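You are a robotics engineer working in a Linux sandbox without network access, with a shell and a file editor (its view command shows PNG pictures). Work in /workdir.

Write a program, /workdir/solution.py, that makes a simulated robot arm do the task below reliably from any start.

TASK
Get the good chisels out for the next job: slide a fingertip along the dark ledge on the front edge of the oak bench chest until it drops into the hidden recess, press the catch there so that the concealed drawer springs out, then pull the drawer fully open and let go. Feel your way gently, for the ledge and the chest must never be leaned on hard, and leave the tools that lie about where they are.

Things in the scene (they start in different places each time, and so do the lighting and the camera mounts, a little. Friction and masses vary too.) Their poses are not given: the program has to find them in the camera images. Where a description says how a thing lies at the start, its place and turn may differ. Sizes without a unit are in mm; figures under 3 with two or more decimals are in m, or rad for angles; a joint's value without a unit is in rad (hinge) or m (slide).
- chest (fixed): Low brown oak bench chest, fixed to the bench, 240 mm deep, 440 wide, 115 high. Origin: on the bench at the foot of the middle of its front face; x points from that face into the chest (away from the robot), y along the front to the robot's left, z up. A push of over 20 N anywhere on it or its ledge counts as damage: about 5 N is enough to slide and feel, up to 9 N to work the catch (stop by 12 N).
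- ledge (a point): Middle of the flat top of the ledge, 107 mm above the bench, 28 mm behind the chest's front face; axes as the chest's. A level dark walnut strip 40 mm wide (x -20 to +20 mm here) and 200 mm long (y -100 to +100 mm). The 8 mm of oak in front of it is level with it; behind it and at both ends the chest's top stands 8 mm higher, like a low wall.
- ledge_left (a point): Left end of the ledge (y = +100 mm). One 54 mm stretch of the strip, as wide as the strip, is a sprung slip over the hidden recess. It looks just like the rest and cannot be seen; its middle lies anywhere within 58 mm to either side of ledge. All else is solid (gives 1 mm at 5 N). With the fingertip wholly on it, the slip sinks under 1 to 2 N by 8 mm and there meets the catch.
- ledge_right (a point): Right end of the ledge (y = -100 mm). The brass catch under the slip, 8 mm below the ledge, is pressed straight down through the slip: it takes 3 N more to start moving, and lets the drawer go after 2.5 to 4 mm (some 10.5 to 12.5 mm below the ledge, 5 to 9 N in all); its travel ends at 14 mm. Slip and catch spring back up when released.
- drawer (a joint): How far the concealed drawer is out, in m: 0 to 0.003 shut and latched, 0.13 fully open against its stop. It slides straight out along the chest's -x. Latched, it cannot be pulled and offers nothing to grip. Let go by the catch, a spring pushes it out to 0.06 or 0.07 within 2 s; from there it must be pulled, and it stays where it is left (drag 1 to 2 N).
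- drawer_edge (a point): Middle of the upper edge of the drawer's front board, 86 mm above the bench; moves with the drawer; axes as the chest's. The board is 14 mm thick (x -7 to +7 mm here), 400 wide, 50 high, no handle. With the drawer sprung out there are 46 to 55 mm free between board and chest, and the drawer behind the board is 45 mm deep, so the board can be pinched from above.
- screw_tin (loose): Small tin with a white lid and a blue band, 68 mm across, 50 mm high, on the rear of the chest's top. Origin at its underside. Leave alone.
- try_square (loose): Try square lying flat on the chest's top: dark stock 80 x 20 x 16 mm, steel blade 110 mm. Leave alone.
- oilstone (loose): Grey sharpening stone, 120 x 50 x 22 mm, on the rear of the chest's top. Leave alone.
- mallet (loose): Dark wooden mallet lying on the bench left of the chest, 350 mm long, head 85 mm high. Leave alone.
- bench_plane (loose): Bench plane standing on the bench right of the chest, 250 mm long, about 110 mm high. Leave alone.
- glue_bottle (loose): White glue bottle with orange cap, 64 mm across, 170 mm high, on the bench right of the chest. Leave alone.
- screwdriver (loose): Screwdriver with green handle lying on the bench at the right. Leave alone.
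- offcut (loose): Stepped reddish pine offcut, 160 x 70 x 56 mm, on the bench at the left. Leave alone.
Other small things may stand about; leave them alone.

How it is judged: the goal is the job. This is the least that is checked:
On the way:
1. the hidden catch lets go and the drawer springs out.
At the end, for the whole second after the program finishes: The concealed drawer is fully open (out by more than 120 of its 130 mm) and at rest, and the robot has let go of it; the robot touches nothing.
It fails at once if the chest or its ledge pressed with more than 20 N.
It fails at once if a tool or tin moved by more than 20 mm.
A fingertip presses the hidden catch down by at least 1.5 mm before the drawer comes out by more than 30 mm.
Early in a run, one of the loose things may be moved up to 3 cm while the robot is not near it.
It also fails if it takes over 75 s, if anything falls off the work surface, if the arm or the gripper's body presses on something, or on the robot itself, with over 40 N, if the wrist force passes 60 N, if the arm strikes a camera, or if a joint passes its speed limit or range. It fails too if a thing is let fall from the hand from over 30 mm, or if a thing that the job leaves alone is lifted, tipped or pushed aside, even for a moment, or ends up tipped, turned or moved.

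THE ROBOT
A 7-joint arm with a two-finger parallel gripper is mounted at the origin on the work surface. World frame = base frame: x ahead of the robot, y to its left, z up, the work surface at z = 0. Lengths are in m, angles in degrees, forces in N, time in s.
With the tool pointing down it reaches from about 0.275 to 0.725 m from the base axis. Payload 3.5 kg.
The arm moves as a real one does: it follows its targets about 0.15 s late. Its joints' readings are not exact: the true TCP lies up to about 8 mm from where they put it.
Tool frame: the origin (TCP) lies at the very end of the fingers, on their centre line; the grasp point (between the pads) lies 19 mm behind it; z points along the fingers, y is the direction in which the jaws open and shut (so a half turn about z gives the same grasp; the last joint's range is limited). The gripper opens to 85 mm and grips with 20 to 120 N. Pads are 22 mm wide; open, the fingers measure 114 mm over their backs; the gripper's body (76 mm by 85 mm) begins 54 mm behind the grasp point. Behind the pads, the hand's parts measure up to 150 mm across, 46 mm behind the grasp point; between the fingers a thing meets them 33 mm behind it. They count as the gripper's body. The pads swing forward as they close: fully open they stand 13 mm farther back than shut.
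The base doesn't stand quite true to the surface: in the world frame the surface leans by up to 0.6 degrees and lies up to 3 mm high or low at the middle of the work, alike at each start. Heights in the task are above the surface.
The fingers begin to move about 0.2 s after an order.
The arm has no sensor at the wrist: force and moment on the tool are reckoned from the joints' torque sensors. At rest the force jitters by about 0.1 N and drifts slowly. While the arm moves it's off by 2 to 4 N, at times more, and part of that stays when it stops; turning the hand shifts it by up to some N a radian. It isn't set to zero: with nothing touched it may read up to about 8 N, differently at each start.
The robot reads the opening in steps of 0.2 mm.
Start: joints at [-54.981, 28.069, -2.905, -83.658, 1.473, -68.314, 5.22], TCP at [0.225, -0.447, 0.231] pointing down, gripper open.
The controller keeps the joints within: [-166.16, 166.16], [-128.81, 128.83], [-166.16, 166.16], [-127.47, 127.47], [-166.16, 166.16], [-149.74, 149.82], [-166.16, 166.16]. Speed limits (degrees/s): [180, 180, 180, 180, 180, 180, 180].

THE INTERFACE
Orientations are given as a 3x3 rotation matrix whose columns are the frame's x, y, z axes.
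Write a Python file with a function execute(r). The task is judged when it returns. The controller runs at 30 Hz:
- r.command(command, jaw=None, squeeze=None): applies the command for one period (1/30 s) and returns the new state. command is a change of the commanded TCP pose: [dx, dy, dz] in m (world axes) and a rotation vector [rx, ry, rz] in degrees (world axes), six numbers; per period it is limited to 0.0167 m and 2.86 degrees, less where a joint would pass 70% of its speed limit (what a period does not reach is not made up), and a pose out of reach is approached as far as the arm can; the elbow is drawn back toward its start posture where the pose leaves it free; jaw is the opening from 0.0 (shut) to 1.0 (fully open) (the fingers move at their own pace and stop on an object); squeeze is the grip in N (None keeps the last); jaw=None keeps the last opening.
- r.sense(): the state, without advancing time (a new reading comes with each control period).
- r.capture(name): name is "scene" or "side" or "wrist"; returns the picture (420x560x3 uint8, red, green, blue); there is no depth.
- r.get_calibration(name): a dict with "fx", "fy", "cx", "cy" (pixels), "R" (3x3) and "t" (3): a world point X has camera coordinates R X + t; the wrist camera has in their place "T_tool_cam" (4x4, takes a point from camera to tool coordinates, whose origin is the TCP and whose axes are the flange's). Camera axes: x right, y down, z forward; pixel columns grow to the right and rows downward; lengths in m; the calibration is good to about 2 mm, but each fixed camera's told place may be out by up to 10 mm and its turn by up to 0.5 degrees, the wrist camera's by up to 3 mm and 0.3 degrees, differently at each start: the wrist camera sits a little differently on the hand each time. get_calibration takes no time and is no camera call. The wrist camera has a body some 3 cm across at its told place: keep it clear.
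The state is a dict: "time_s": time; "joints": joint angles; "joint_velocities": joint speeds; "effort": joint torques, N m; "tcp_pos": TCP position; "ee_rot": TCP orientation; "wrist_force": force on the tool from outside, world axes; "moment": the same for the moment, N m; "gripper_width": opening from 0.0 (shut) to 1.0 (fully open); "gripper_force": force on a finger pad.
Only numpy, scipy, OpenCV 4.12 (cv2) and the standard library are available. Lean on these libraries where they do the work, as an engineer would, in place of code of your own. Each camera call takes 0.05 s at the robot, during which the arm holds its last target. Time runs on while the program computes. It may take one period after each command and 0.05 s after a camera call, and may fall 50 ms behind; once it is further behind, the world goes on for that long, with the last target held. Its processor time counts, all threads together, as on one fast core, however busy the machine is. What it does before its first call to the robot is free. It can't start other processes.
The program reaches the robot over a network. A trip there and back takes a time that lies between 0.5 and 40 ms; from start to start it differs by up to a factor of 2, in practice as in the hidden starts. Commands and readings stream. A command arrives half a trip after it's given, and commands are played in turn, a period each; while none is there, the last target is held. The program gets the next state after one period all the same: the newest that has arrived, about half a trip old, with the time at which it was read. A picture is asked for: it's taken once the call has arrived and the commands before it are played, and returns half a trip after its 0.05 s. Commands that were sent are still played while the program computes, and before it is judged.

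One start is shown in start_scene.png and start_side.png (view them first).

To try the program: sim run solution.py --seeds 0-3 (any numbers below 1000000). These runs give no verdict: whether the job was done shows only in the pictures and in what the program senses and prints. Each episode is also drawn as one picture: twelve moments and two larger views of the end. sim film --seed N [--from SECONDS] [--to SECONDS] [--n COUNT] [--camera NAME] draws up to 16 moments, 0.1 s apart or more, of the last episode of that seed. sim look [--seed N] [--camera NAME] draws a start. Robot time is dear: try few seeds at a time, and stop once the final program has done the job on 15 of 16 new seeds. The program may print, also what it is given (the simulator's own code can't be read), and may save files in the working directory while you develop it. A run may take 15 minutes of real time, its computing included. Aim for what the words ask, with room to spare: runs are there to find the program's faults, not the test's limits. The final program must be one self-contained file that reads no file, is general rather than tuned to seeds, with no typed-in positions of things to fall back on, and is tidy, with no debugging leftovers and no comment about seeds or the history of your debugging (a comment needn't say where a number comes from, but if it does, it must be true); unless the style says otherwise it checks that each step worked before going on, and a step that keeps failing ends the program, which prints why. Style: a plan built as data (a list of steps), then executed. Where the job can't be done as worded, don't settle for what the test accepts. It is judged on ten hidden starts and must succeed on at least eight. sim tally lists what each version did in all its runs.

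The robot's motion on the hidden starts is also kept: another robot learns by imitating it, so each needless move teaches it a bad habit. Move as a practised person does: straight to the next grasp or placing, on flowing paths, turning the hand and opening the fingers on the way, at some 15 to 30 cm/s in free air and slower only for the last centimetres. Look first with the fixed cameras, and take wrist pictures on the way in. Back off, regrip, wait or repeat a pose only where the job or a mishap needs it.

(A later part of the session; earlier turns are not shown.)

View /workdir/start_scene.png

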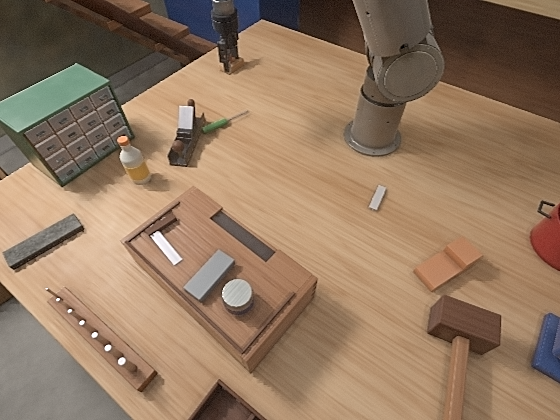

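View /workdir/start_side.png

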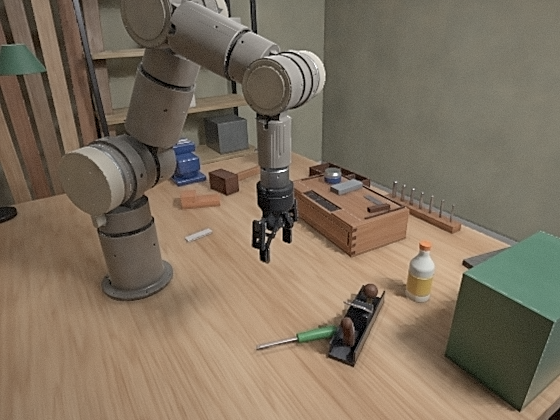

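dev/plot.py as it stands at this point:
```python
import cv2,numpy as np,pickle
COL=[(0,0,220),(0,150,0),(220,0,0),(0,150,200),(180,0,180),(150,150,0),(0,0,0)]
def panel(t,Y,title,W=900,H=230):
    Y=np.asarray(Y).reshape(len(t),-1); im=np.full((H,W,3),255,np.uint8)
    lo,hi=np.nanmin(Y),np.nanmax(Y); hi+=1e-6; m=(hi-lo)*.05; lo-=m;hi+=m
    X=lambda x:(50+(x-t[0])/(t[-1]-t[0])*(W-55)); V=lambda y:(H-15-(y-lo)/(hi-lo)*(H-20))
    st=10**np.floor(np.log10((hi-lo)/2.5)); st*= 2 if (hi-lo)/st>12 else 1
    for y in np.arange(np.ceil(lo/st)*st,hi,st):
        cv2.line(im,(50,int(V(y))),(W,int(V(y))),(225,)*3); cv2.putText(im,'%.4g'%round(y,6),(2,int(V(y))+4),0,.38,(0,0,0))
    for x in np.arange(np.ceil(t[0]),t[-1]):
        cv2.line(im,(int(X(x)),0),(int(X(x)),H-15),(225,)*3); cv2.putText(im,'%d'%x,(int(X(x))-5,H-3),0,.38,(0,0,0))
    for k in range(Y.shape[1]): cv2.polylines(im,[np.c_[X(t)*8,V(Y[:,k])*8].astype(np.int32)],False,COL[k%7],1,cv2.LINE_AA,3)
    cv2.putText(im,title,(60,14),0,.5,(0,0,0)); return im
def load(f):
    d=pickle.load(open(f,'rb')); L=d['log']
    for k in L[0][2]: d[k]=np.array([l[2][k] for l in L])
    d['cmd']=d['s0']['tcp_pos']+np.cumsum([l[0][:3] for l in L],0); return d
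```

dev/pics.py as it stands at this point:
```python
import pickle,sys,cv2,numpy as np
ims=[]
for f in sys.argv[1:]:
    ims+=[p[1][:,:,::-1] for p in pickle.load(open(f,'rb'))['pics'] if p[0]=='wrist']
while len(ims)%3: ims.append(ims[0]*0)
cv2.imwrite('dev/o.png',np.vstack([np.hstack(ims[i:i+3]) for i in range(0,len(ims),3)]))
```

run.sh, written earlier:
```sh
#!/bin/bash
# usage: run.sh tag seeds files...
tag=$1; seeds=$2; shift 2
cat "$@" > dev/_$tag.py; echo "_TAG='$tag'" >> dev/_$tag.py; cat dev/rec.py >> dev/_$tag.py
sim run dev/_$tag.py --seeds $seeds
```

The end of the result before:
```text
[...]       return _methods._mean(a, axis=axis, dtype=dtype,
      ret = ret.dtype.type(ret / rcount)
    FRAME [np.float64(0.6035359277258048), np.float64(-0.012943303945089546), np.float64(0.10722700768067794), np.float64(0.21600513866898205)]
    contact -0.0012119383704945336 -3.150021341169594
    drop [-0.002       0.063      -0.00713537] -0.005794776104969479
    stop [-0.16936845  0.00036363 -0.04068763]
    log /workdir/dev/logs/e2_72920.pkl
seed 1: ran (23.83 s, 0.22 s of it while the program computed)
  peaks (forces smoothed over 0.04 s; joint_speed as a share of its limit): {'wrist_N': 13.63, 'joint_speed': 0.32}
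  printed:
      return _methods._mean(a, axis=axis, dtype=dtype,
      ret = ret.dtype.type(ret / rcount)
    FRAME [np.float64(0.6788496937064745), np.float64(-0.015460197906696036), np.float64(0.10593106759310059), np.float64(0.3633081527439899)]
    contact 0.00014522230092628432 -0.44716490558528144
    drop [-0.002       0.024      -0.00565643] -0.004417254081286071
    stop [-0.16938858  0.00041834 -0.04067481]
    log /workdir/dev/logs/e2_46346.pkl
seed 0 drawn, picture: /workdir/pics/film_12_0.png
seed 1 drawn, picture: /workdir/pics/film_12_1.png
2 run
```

```bash
cd /workdir; cat > dev/p3.py <<'E'
import sys; sys.path[:0]=['dev','.']
from plot import *
from vision import Frame
cols=[]
for f,p in (('72920',[.6035,-.0129,.1072,.216]),('46346',[.6788,-.01546,.1059,.3633])):
    d=load('dev/logs/e2_%s.pkl'%f);L=Frame(p);t=d['time_s']
    cmd=L.local(d['cmd']-d['s0']['tcp_pos']+[.225,-.447,.231])*1e3;x=L.local(d['tcp_pos'])*1e3;F=d['wrist_force']@L.rot
    m=(t>4)&(t<15);n=t>18.5
    cols.append(np.vstack([panel(t[m],F[m],'F',H=300),panel(t[m],np.clip(np.c_[x[m,2],cmd[m,2]],-16,4),'z',H=300),panel(t[m],np.c_[x[m,0],cmd[m,0]].clip(-8,4),'x',H=150),panel(t[m],np.c_[x[m,1],cmd[m,1]],'y',H=150),panel(t[n],F[n],'F'),panel(t[n],np.clip(np.c_[x[n,0],cmd[n,0]],-200,-155),'x'),panel(t[n],np.c_[d['gripper_width']*85,d['gripper_force']][n],'w',H=150)]))
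cv2.imwrite('dev/o2.png',np.hstack(cols))
E
python3 dev/p3.py; python3 dev/pics.py dev/logs/e2_72920.pkl
```

View /workdir/dev/o2.png

View /workdir/dev/o.png

View /workdir/pics/film_12_0.png

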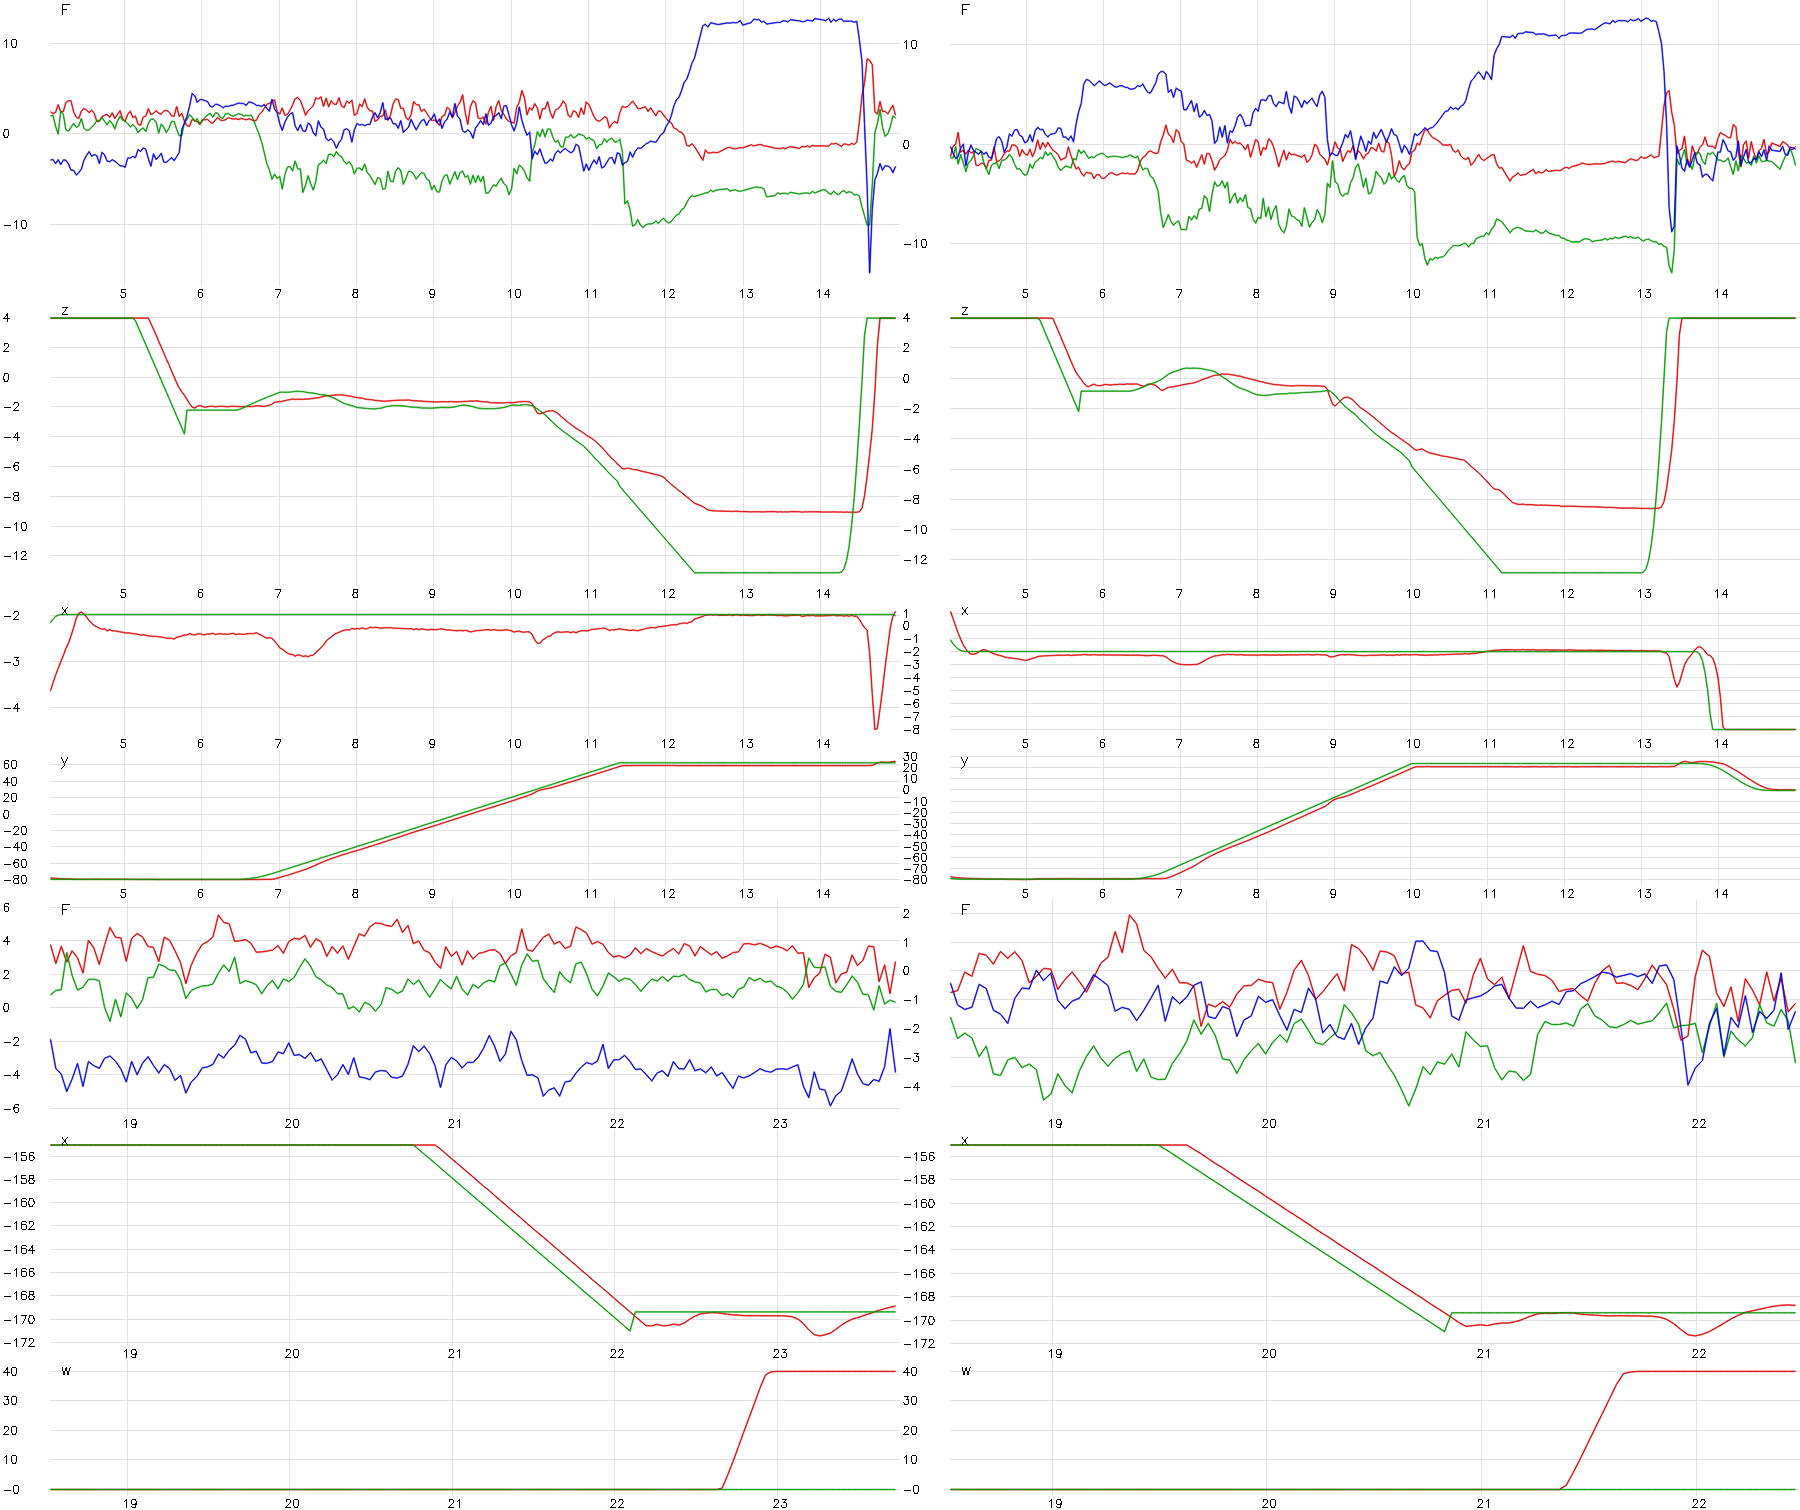

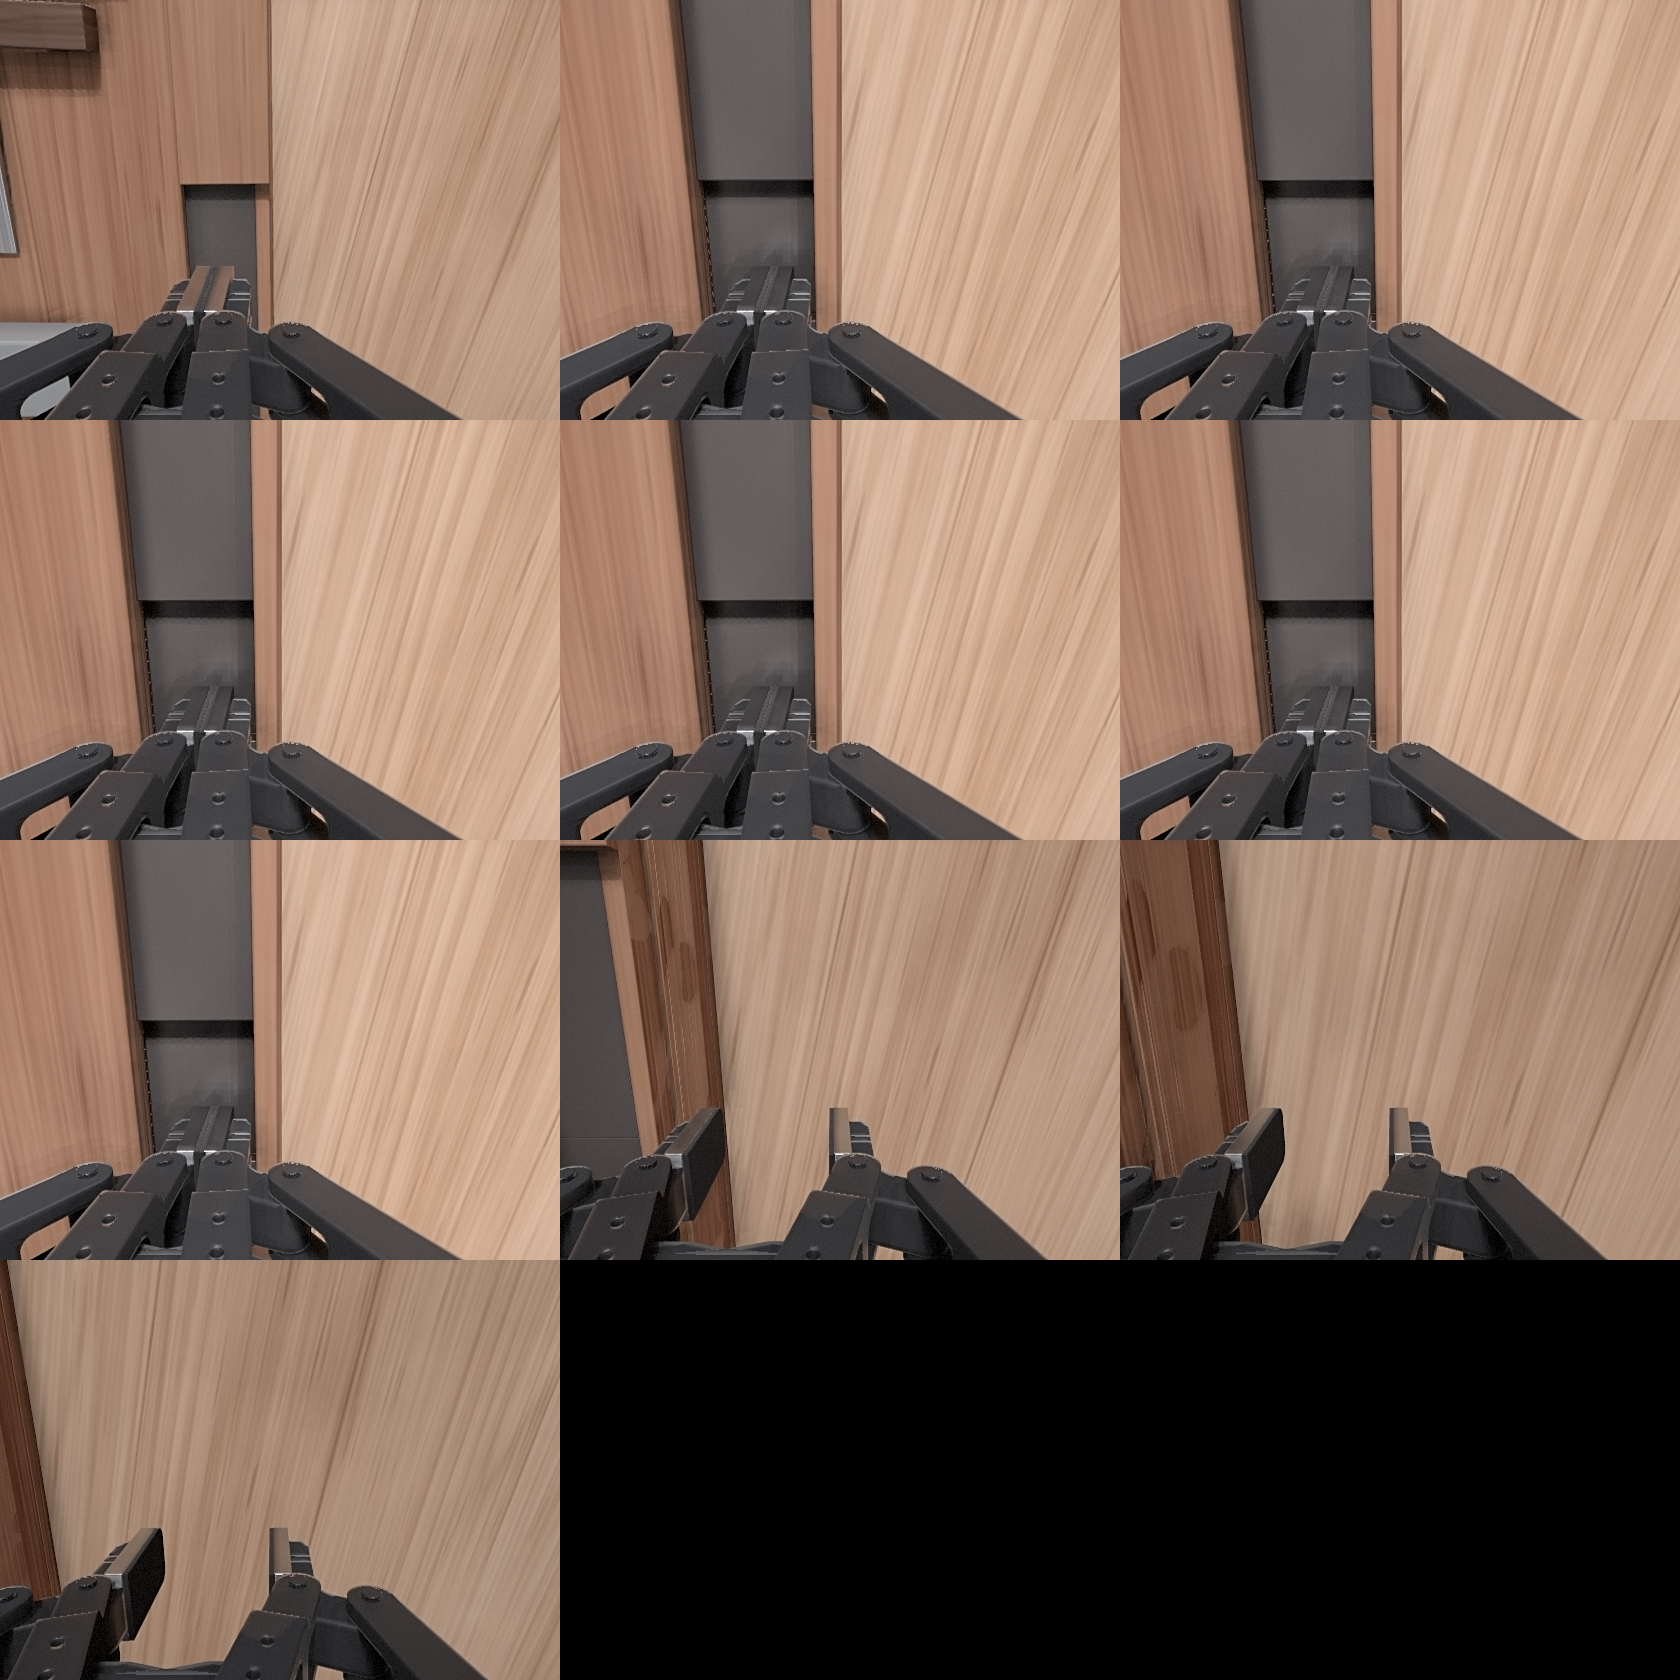

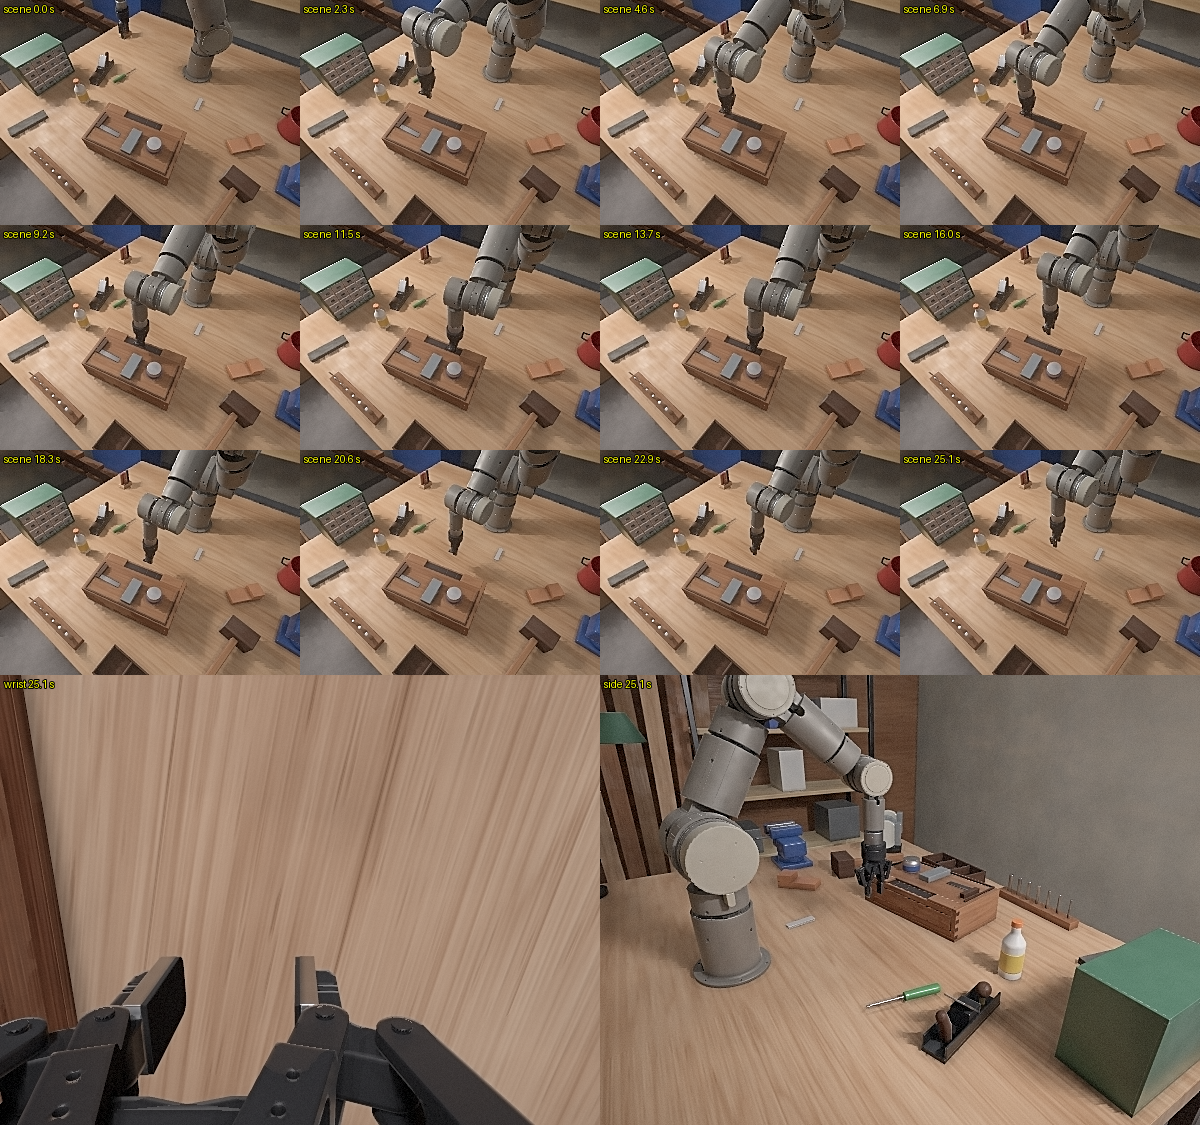

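```bash
cd /workdir; cat > dev/motion.py <<'E'


# ---------------------------------------------------------------- motion

class Arm:
    """Streams targets for the downward-pointing hand and keeps the recent force readings."""

    def __init__(self, robot):
        self.robot = robot
        self.state = robot.sense()
        hand = self.state["ee_rot"] @ HAND.T
        self.target = np.array(START_TARGET)
        self.yaw = np.arctan2(hand[1, 0], hand[0, 0])
        self.speed = 0.0
        self.forces = deque([self.state["wrist_force"]], maxlen=30)

    @property
    def tip(self):
        return self.state["tcp_pos"]

    @property
    def opening(self):
        return self.state["gripper_width"] * JAW_SPAN

    def force(self, periods, skip=0):
        """Mean force reading over some periods, leaving out the newest few."""
        return np.mean(list(self.forces)[::-1][skip:skip + periods], axis=0)

    def step(self, target, yaw=None, opening=None):
        yaw = self.yaw if yaw is None else yaw
        move = target - self.target
        self.state = self.robot.command([*move, 0, 0, np.degrees(yaw - self.yaw)],
                                        jaw=None if opening is None else opening / JAW_SPAN, squeeze=SQUEEZE)
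        self.target, self.yaw, self.speed = np.array(target), yaw, np.linalg.norm(move) / DT
        self.forces.append(self.state["wrist_force"])

    def hold(self, seconds, opening=None):
        for _ in range(round(seconds / DT)):
            self.step(self.target, opening=opening)

    def path(self, points, speed, end_speed=0.0):
        """Targets, a period apart, along the Bezier curve that these points lead."""
        curve = BPoly(np.vstack([self.target, points])[:, None], [0, 1])(np.linspace(0, 1, 300))
        steps = np.linalg.norm(np.diff(curve, axis=0), axis=1) + 1e-9
        way = np.r_[0, np.cumsum(steps)]
        pace = np.sqrt(np.minimum(self.speed ** 2 + 2 * ACCELERATION * way,
                                  end_speed ** 2 + 2 * ACCELERATION * (way[-1] - way))).clip(max=speed)
        times = np.r_[0, np.cumsum(2 * steps / (pace[1:] + pace[:-1]))]
        ticks = np.linspace(0, times[-1], max(round(times[-1] / DT), 1) + 1)[1:]
        return PchipInterpolator(times, curve)(ticks)

    def glide(self, points, speed, end_speed=0.0, yaw=None, opening=None):
        targets = self.path(points, speed, end_speed)
        share = np.sin(np.linspace(0, np.pi / 2, len(targets) + 1)[1:]) ** 2
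        yaws = self.yaw + share * (0 if yaw is None else yaw - self.yaw)
        for target, turn in zip(targets, yaws):
            self.step(target, turn, opening)

    def fixed_view(self, name):
        cal = self.robot.get_calibration(name)
        return View(self.robot.capture(name), cal, cal["R"], cal["t"])

    def wrist_view(self):
        cal = self.robot.get_calibration("wrist")
        before = self.robot.sense()
        image = self.robot.capture("wrist")
        self.state = self.robot.sense()
        tool = np.eye(4)
        tool[:3, :3] = self.state["ee_rot"]
        tool[:3, 3] = (before["tcp_pos"] + self.tip) / 2
        to_camera = np.linalg.inv(tool @ cal["T_tool_cam"])
        return View(image, cal, to_camera[:3, :3], to_camera[:3, 3], rows=WRIST_CLEAR_ROWS)


# ---------------------------------------------------------------- the job

class Job:
    """The steps of the job, and what they find out for each other."""

    def __init__(self, robot):
        self.arm = Arm(robot)
        self.ledge = None           # the ledge frame
        self.no_load = None         # force reading with nothing touched
        self.level = None           # height of the unloaded ledge beside the recess, by feel
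        self.drawer_out = None

    @property
    def tip(self):
        return self.ledge.local(self.arm.tip)

    @property
    def target(self):
        return self.ledge.local(self.arm.target)

    def load(self, periods=2):
        return (self.arm.force(periods) - self.no_load) @ self.ledge.rot

    def step(self, target):
        self.arm.step(self.ledge.world(target))

    def glide(self, points, speed, **how):
        self.arm.glide(self.ledge.world(points), speed, yaw=self.ledge.pose[3], **how)

    def find_ledge(self):
        view = self.arm.fixed_view("scene")
        pose, score = search_ledge(view)
        if score < 0.12:
            raise StepFailed("the scene camera shows no dark ledge")
        self.ledge = fit_ledge(view, Frame(pose), SCENE_SPREAD, 0.012) or Frame(pose)

    def approach_ledge(self):
        above = np.array([TRACK_X, SLIDE_FROM, LOOK_HEIGHT])
        crest = above + (0, 0, 0.06)
        self.glide([crest, crest, above], TRAVEL_SPEED, end_speed=0.06, opening=0.0)

    def sight_ledge(self):
        ledge = fit_ledge(self.arm.wrist_view(), self.ledge, WRIST_SPREAD, 0.028)
        if ledge is None:
            raise StepFailed("the wrist camera does not find the ledge's end")
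        self.ledge = ledge
        print("FRAME", *ledge.pose)

    def touch_ledge(self):
        above = np.array([TRACK_X, SLIDE_FROM, 0.008])
        self.glide([self.target - (0, 0, 0.015), above + (0, 0, 0.025), above], 0.12, end_speed=TOUCH_SPEED)
        while self.tip[2] > -0.012:
            self.step(self.target - (0, 0, TOUCH_SPEED * DT))
            self.no_load = self.arm.force(12, skip=4)
            if self.load()[2] > 2.5:
                self.step([TRACK_X, SLIDE_FROM, self.tip[2] - 0.0005])
                self.arm.hold(3 * DT)
                if self.load(3)[2] > 2.0:
                    print('touch', self.tip, self.load(3))
                    return
        raise StepFailed("felt no ledge under the fingertip")

    def slide_to_recess(self):
        target, speed = self.target, 0.0
        firm = deque([self.tip], maxlen=12)
        while True:
            tip, load = self.tip, np.linalg.norm(self.load(3)[1:])
            level = np.median(firm, axis=0)[2]
            if load > FIRM_LOAD and tip[2] > level - 0.0015:
                firm.append(tip)
            if tip[2] < level - 0.004:
                self.level = level + 0.0008
                print('recess', firm[-1], tip, self.level)
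                return
            if load > 13 or tip[1] > SLIDE_TO:
                raise StepFailed("felt no recess along the ledge")
            room = max(firm[-1][1] + LEAD - target[1], 0)
            speed = min(SLIDE_SPEED, speed + 0.08 * DT, room / 0.15)
            lift = 0.0005 * (load - FEEL_LOAD)
            if tip[1] - firm[-1][1] > 0.005:
                lift = -SINK_SPEED
            target = target + np.array([0, speed, lift]) * DT
            self.step(target)

    def press_catch(self):
        target = self.target
        for _ in range(round(4 / DT)):
            depth, load = self.level - self.tip[2], self.load()[2]
            if depth > PRESS_DEPTH or load > PRESS_LIMIT:
                break
            target[2] -= DT * np.interp(depth, (0.006, 0.009), (SINK_SPEED, 0.005))
            self.step(target)
        print('press', depth, load)
        for _ in range(6):
            self.arm.wrist_view(); self.arm.hold(0.15)
        self.drawer_out = 0.065

    def reach_board(self):
        here, x = self.target, BOARD_SHUT_X - self.drawer_out
        self.glide([[*here[:2], 0.012]], 0.1, end_speed=0.1)
        self.glide([[*here[:2], 0.035], [x, 0, 0.05], [x, 0, 0.02], [x, 0, BOARD_TOP_Z - GRIP_DEPTH]], 0.15, opening=GRIP_OPENING)
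        self.arm.hold(0.2); self.arm.wrist_view()

    def pinch_board(self):
        self.arm.hold(0.6, 0.0)
        print('pinch', self.arm.opening)

    def pull_drawer(self):
        self.glide([[BOARD_SHUT_X - 0.122, *self.target[1:]]], 0.12, end_speed=0.012)
        while self.tip[0] > BOARD_SHUT_X - 0.138:
            self.step(self.target - (0.012 * DT, 0, 0))
            self.no_load = self.arm.force(12, skip=4)
            if self.load()[0] > 4:
                break
        print('stop', BOARD_SHUT_X - self.tip[0])
        self.step([self.tip[0], *self.target[1:]])

    def let_go(self):
        self.arm.hold(0.45, GRIP_OPENING)
        self.glide([self.target + (0, 0, 0.06)], 0.15)
        self.arm.wrist_view()


def execute(r):
    job = Job(r)
    for f in (Job.find_ledge, Job.approach_ledge, Job.sight_ledge, Job.touch_ledge, Job.slide_to_recess, Job.press_catch, Job.reach_board, Job.pinch_board, Job.pull_drawer, Job.let_go):
        print(f.__name__, round(job.arm.state['time_s'],2))
        f(job)

SQUEEZE=20; ACCELERATION=0.5; TRAVEL_SPEED=0.28; LOOK_HEIGHT=0.075; TOUCH_SPEED=0.012; WRIST_CLEAR_ROWS=250
SCENE_SPREAD=np.array([.02,.02,1e-4,.1]); WRIST_SPREAD=np.array([.02,.02,.01,.01])
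FEEL_LOAD=6.0; FIRM_LOAD=3.5; LEAD=0.015; SINK_SPEED=0.012; PRESS_LIMIT=10
from scipy.interpolate import PchipInterpolator
E
cat > dev/p4.py <<'E'
import sys,re; sys.path[:0]=['dev','.']
from plot import *
from vision import Frame
txt=open(sys.argv[1]).read(); cols=[]
sel=[int(a) for a in sys.argv[2:]]
for blk in re.split(r'(?m)^seed ',txt)[1:]:
    if 'FRAME' not in blk or (sel and int(blk.split(':')[0]) not in sel): continue
    L=Frame([float(a) for a in re.findall(r'FRAME (.*)',blk)[-1].split()]); d=load(re.search(r'log (\S+)',blk)[1]);t=d['time_s']
    cmd=L.local(d['cmd']-d['s0']['tcp_pos']+[.225,-.447,.231])*1e3;x=L.local(d['tcp_pos'])*1e3;F=d['wrist_force']@L.rot
    i=np.argmax(x[:,2]<10); F=F-F[i-4:i+8].mean(0); j=np.argmax((x[:,0]<-30)&(t>t[i])) or len(t)-1
    m=slice(i,j);n=slice(j,None); W=1800//(len(sel) or 2); P=lambda *a,**k:panel(*a,W=W,**k)
    cols.append(np.vstack([P(t[m],F[m],'F seed '+blk.split(':')[0],H=280),P(t[m],np.clip(np.c_[x[m,2],cmd[m,2]],-20,4),'z',H=280),P(t[m],np.c_[x[m,1],cmd[m,1]],'y',H=150),P(t[n],F[n],'F'),P(t[n],np.clip(np.c_[x[n,0],cmd[n,0]],-200,-135),'x',H=180),P(t[n],np.c_[d['gripper_width']*85,d['gripper_force']][n],'w',H=130),P(t[1:],np.linalg.norm(np.diff(x,axis=0),axis=1)/np.maximum(np.diff(t),1e-3),'speed',H=150)]))
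cv2.imwrite('dev/o2.png',np.hstack(cols))
E
dev/run.sh e3 0-1 dev/vision.py dev/motion.py | tee dev/out.txt; python3 dev/p4.py dev/out.txt; python3 dev/pics.py dev/logs/e3_*
```

View /workdir/dev/o2.png

View /workdir/dev/o.png

```text
seed 0: ran (17.78 s, 0.14 s of it while the program computed)
  peaks (forces smoothed over 0.04 s; joint_speed as a share of its limit): {'wrist_N': 15.79, 'joint_speed': 0.24}
  printed:
    find_ledge 0.0
    approach_ledge 0.0
    sight_ledge 2.67
    FRAME 0.6038609187906424 -0.012886641601880933 0.10653290142113178 0.2104717813559068
    touch_ledge 2.75
    touch [-0.00236042 -0.07910127 -0.0016613 ] [-1.7689076   1.21972407  8.33403679]
    slide_to_recess 4.55
    recess [-0.0025304   0.02661587 -0.00114279] [-0.00184111  0.04144579 -0.00491432] -1.1076481500680419e-05
    press_catch 8.72
    press 0.013255719219251885 6.157180322248269
    reach_board 11.05
    pinch_board 12.89
    pinch 0.013502459016393444
    pull_drawer 13.49
    stop 0.1285161831367068
    let_go 15.22
    log /workdir/dev/logs/e3_72920.pkl
seed 1: ran (17.15 s, 0.1 s of it while the program computed)
  peaks (forces smoothed over 0.04 s; joint_speed as a share of its limit): {'wrist_N': 17.82, 'joint_speed': 0.39}
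  printed:
    find_ledge 0.0
    approach_ledge 0.0
    sight_ledge 2.89
    FRAME 0.6792384886524373 -0.016667049033766927 0.10687381667579507 0.3641688722347027
    touch_ledge 2.96
    touch [-0.00218155 -0.0785965  -0.00170135] [-1.22942545  1.89522621  6.98828109]
    slide_to_recess 4.76
    recess [-0.0024561  -0.00962813 -0.00203733] [-0.00192422  0.00516969 -0.00568348] -0.0007281547218104971
    press_catch 8.09
    press 0.013319558101178337 7.330268815389166
    reach_board 10.3
    pinch_board 12.11
    pinch 0.013502459016393444
    pull_drawer 12.71
    stop 0.13134489861566603
    let_go 14.61
    log /workdir/dev/logs/e3_46346.pkl
seed 0 drawn, picture: /workdir/pics/film_14_0.png
seed 1 drawn, picture: /workdir/pics/film_14_1.png
2 run
```

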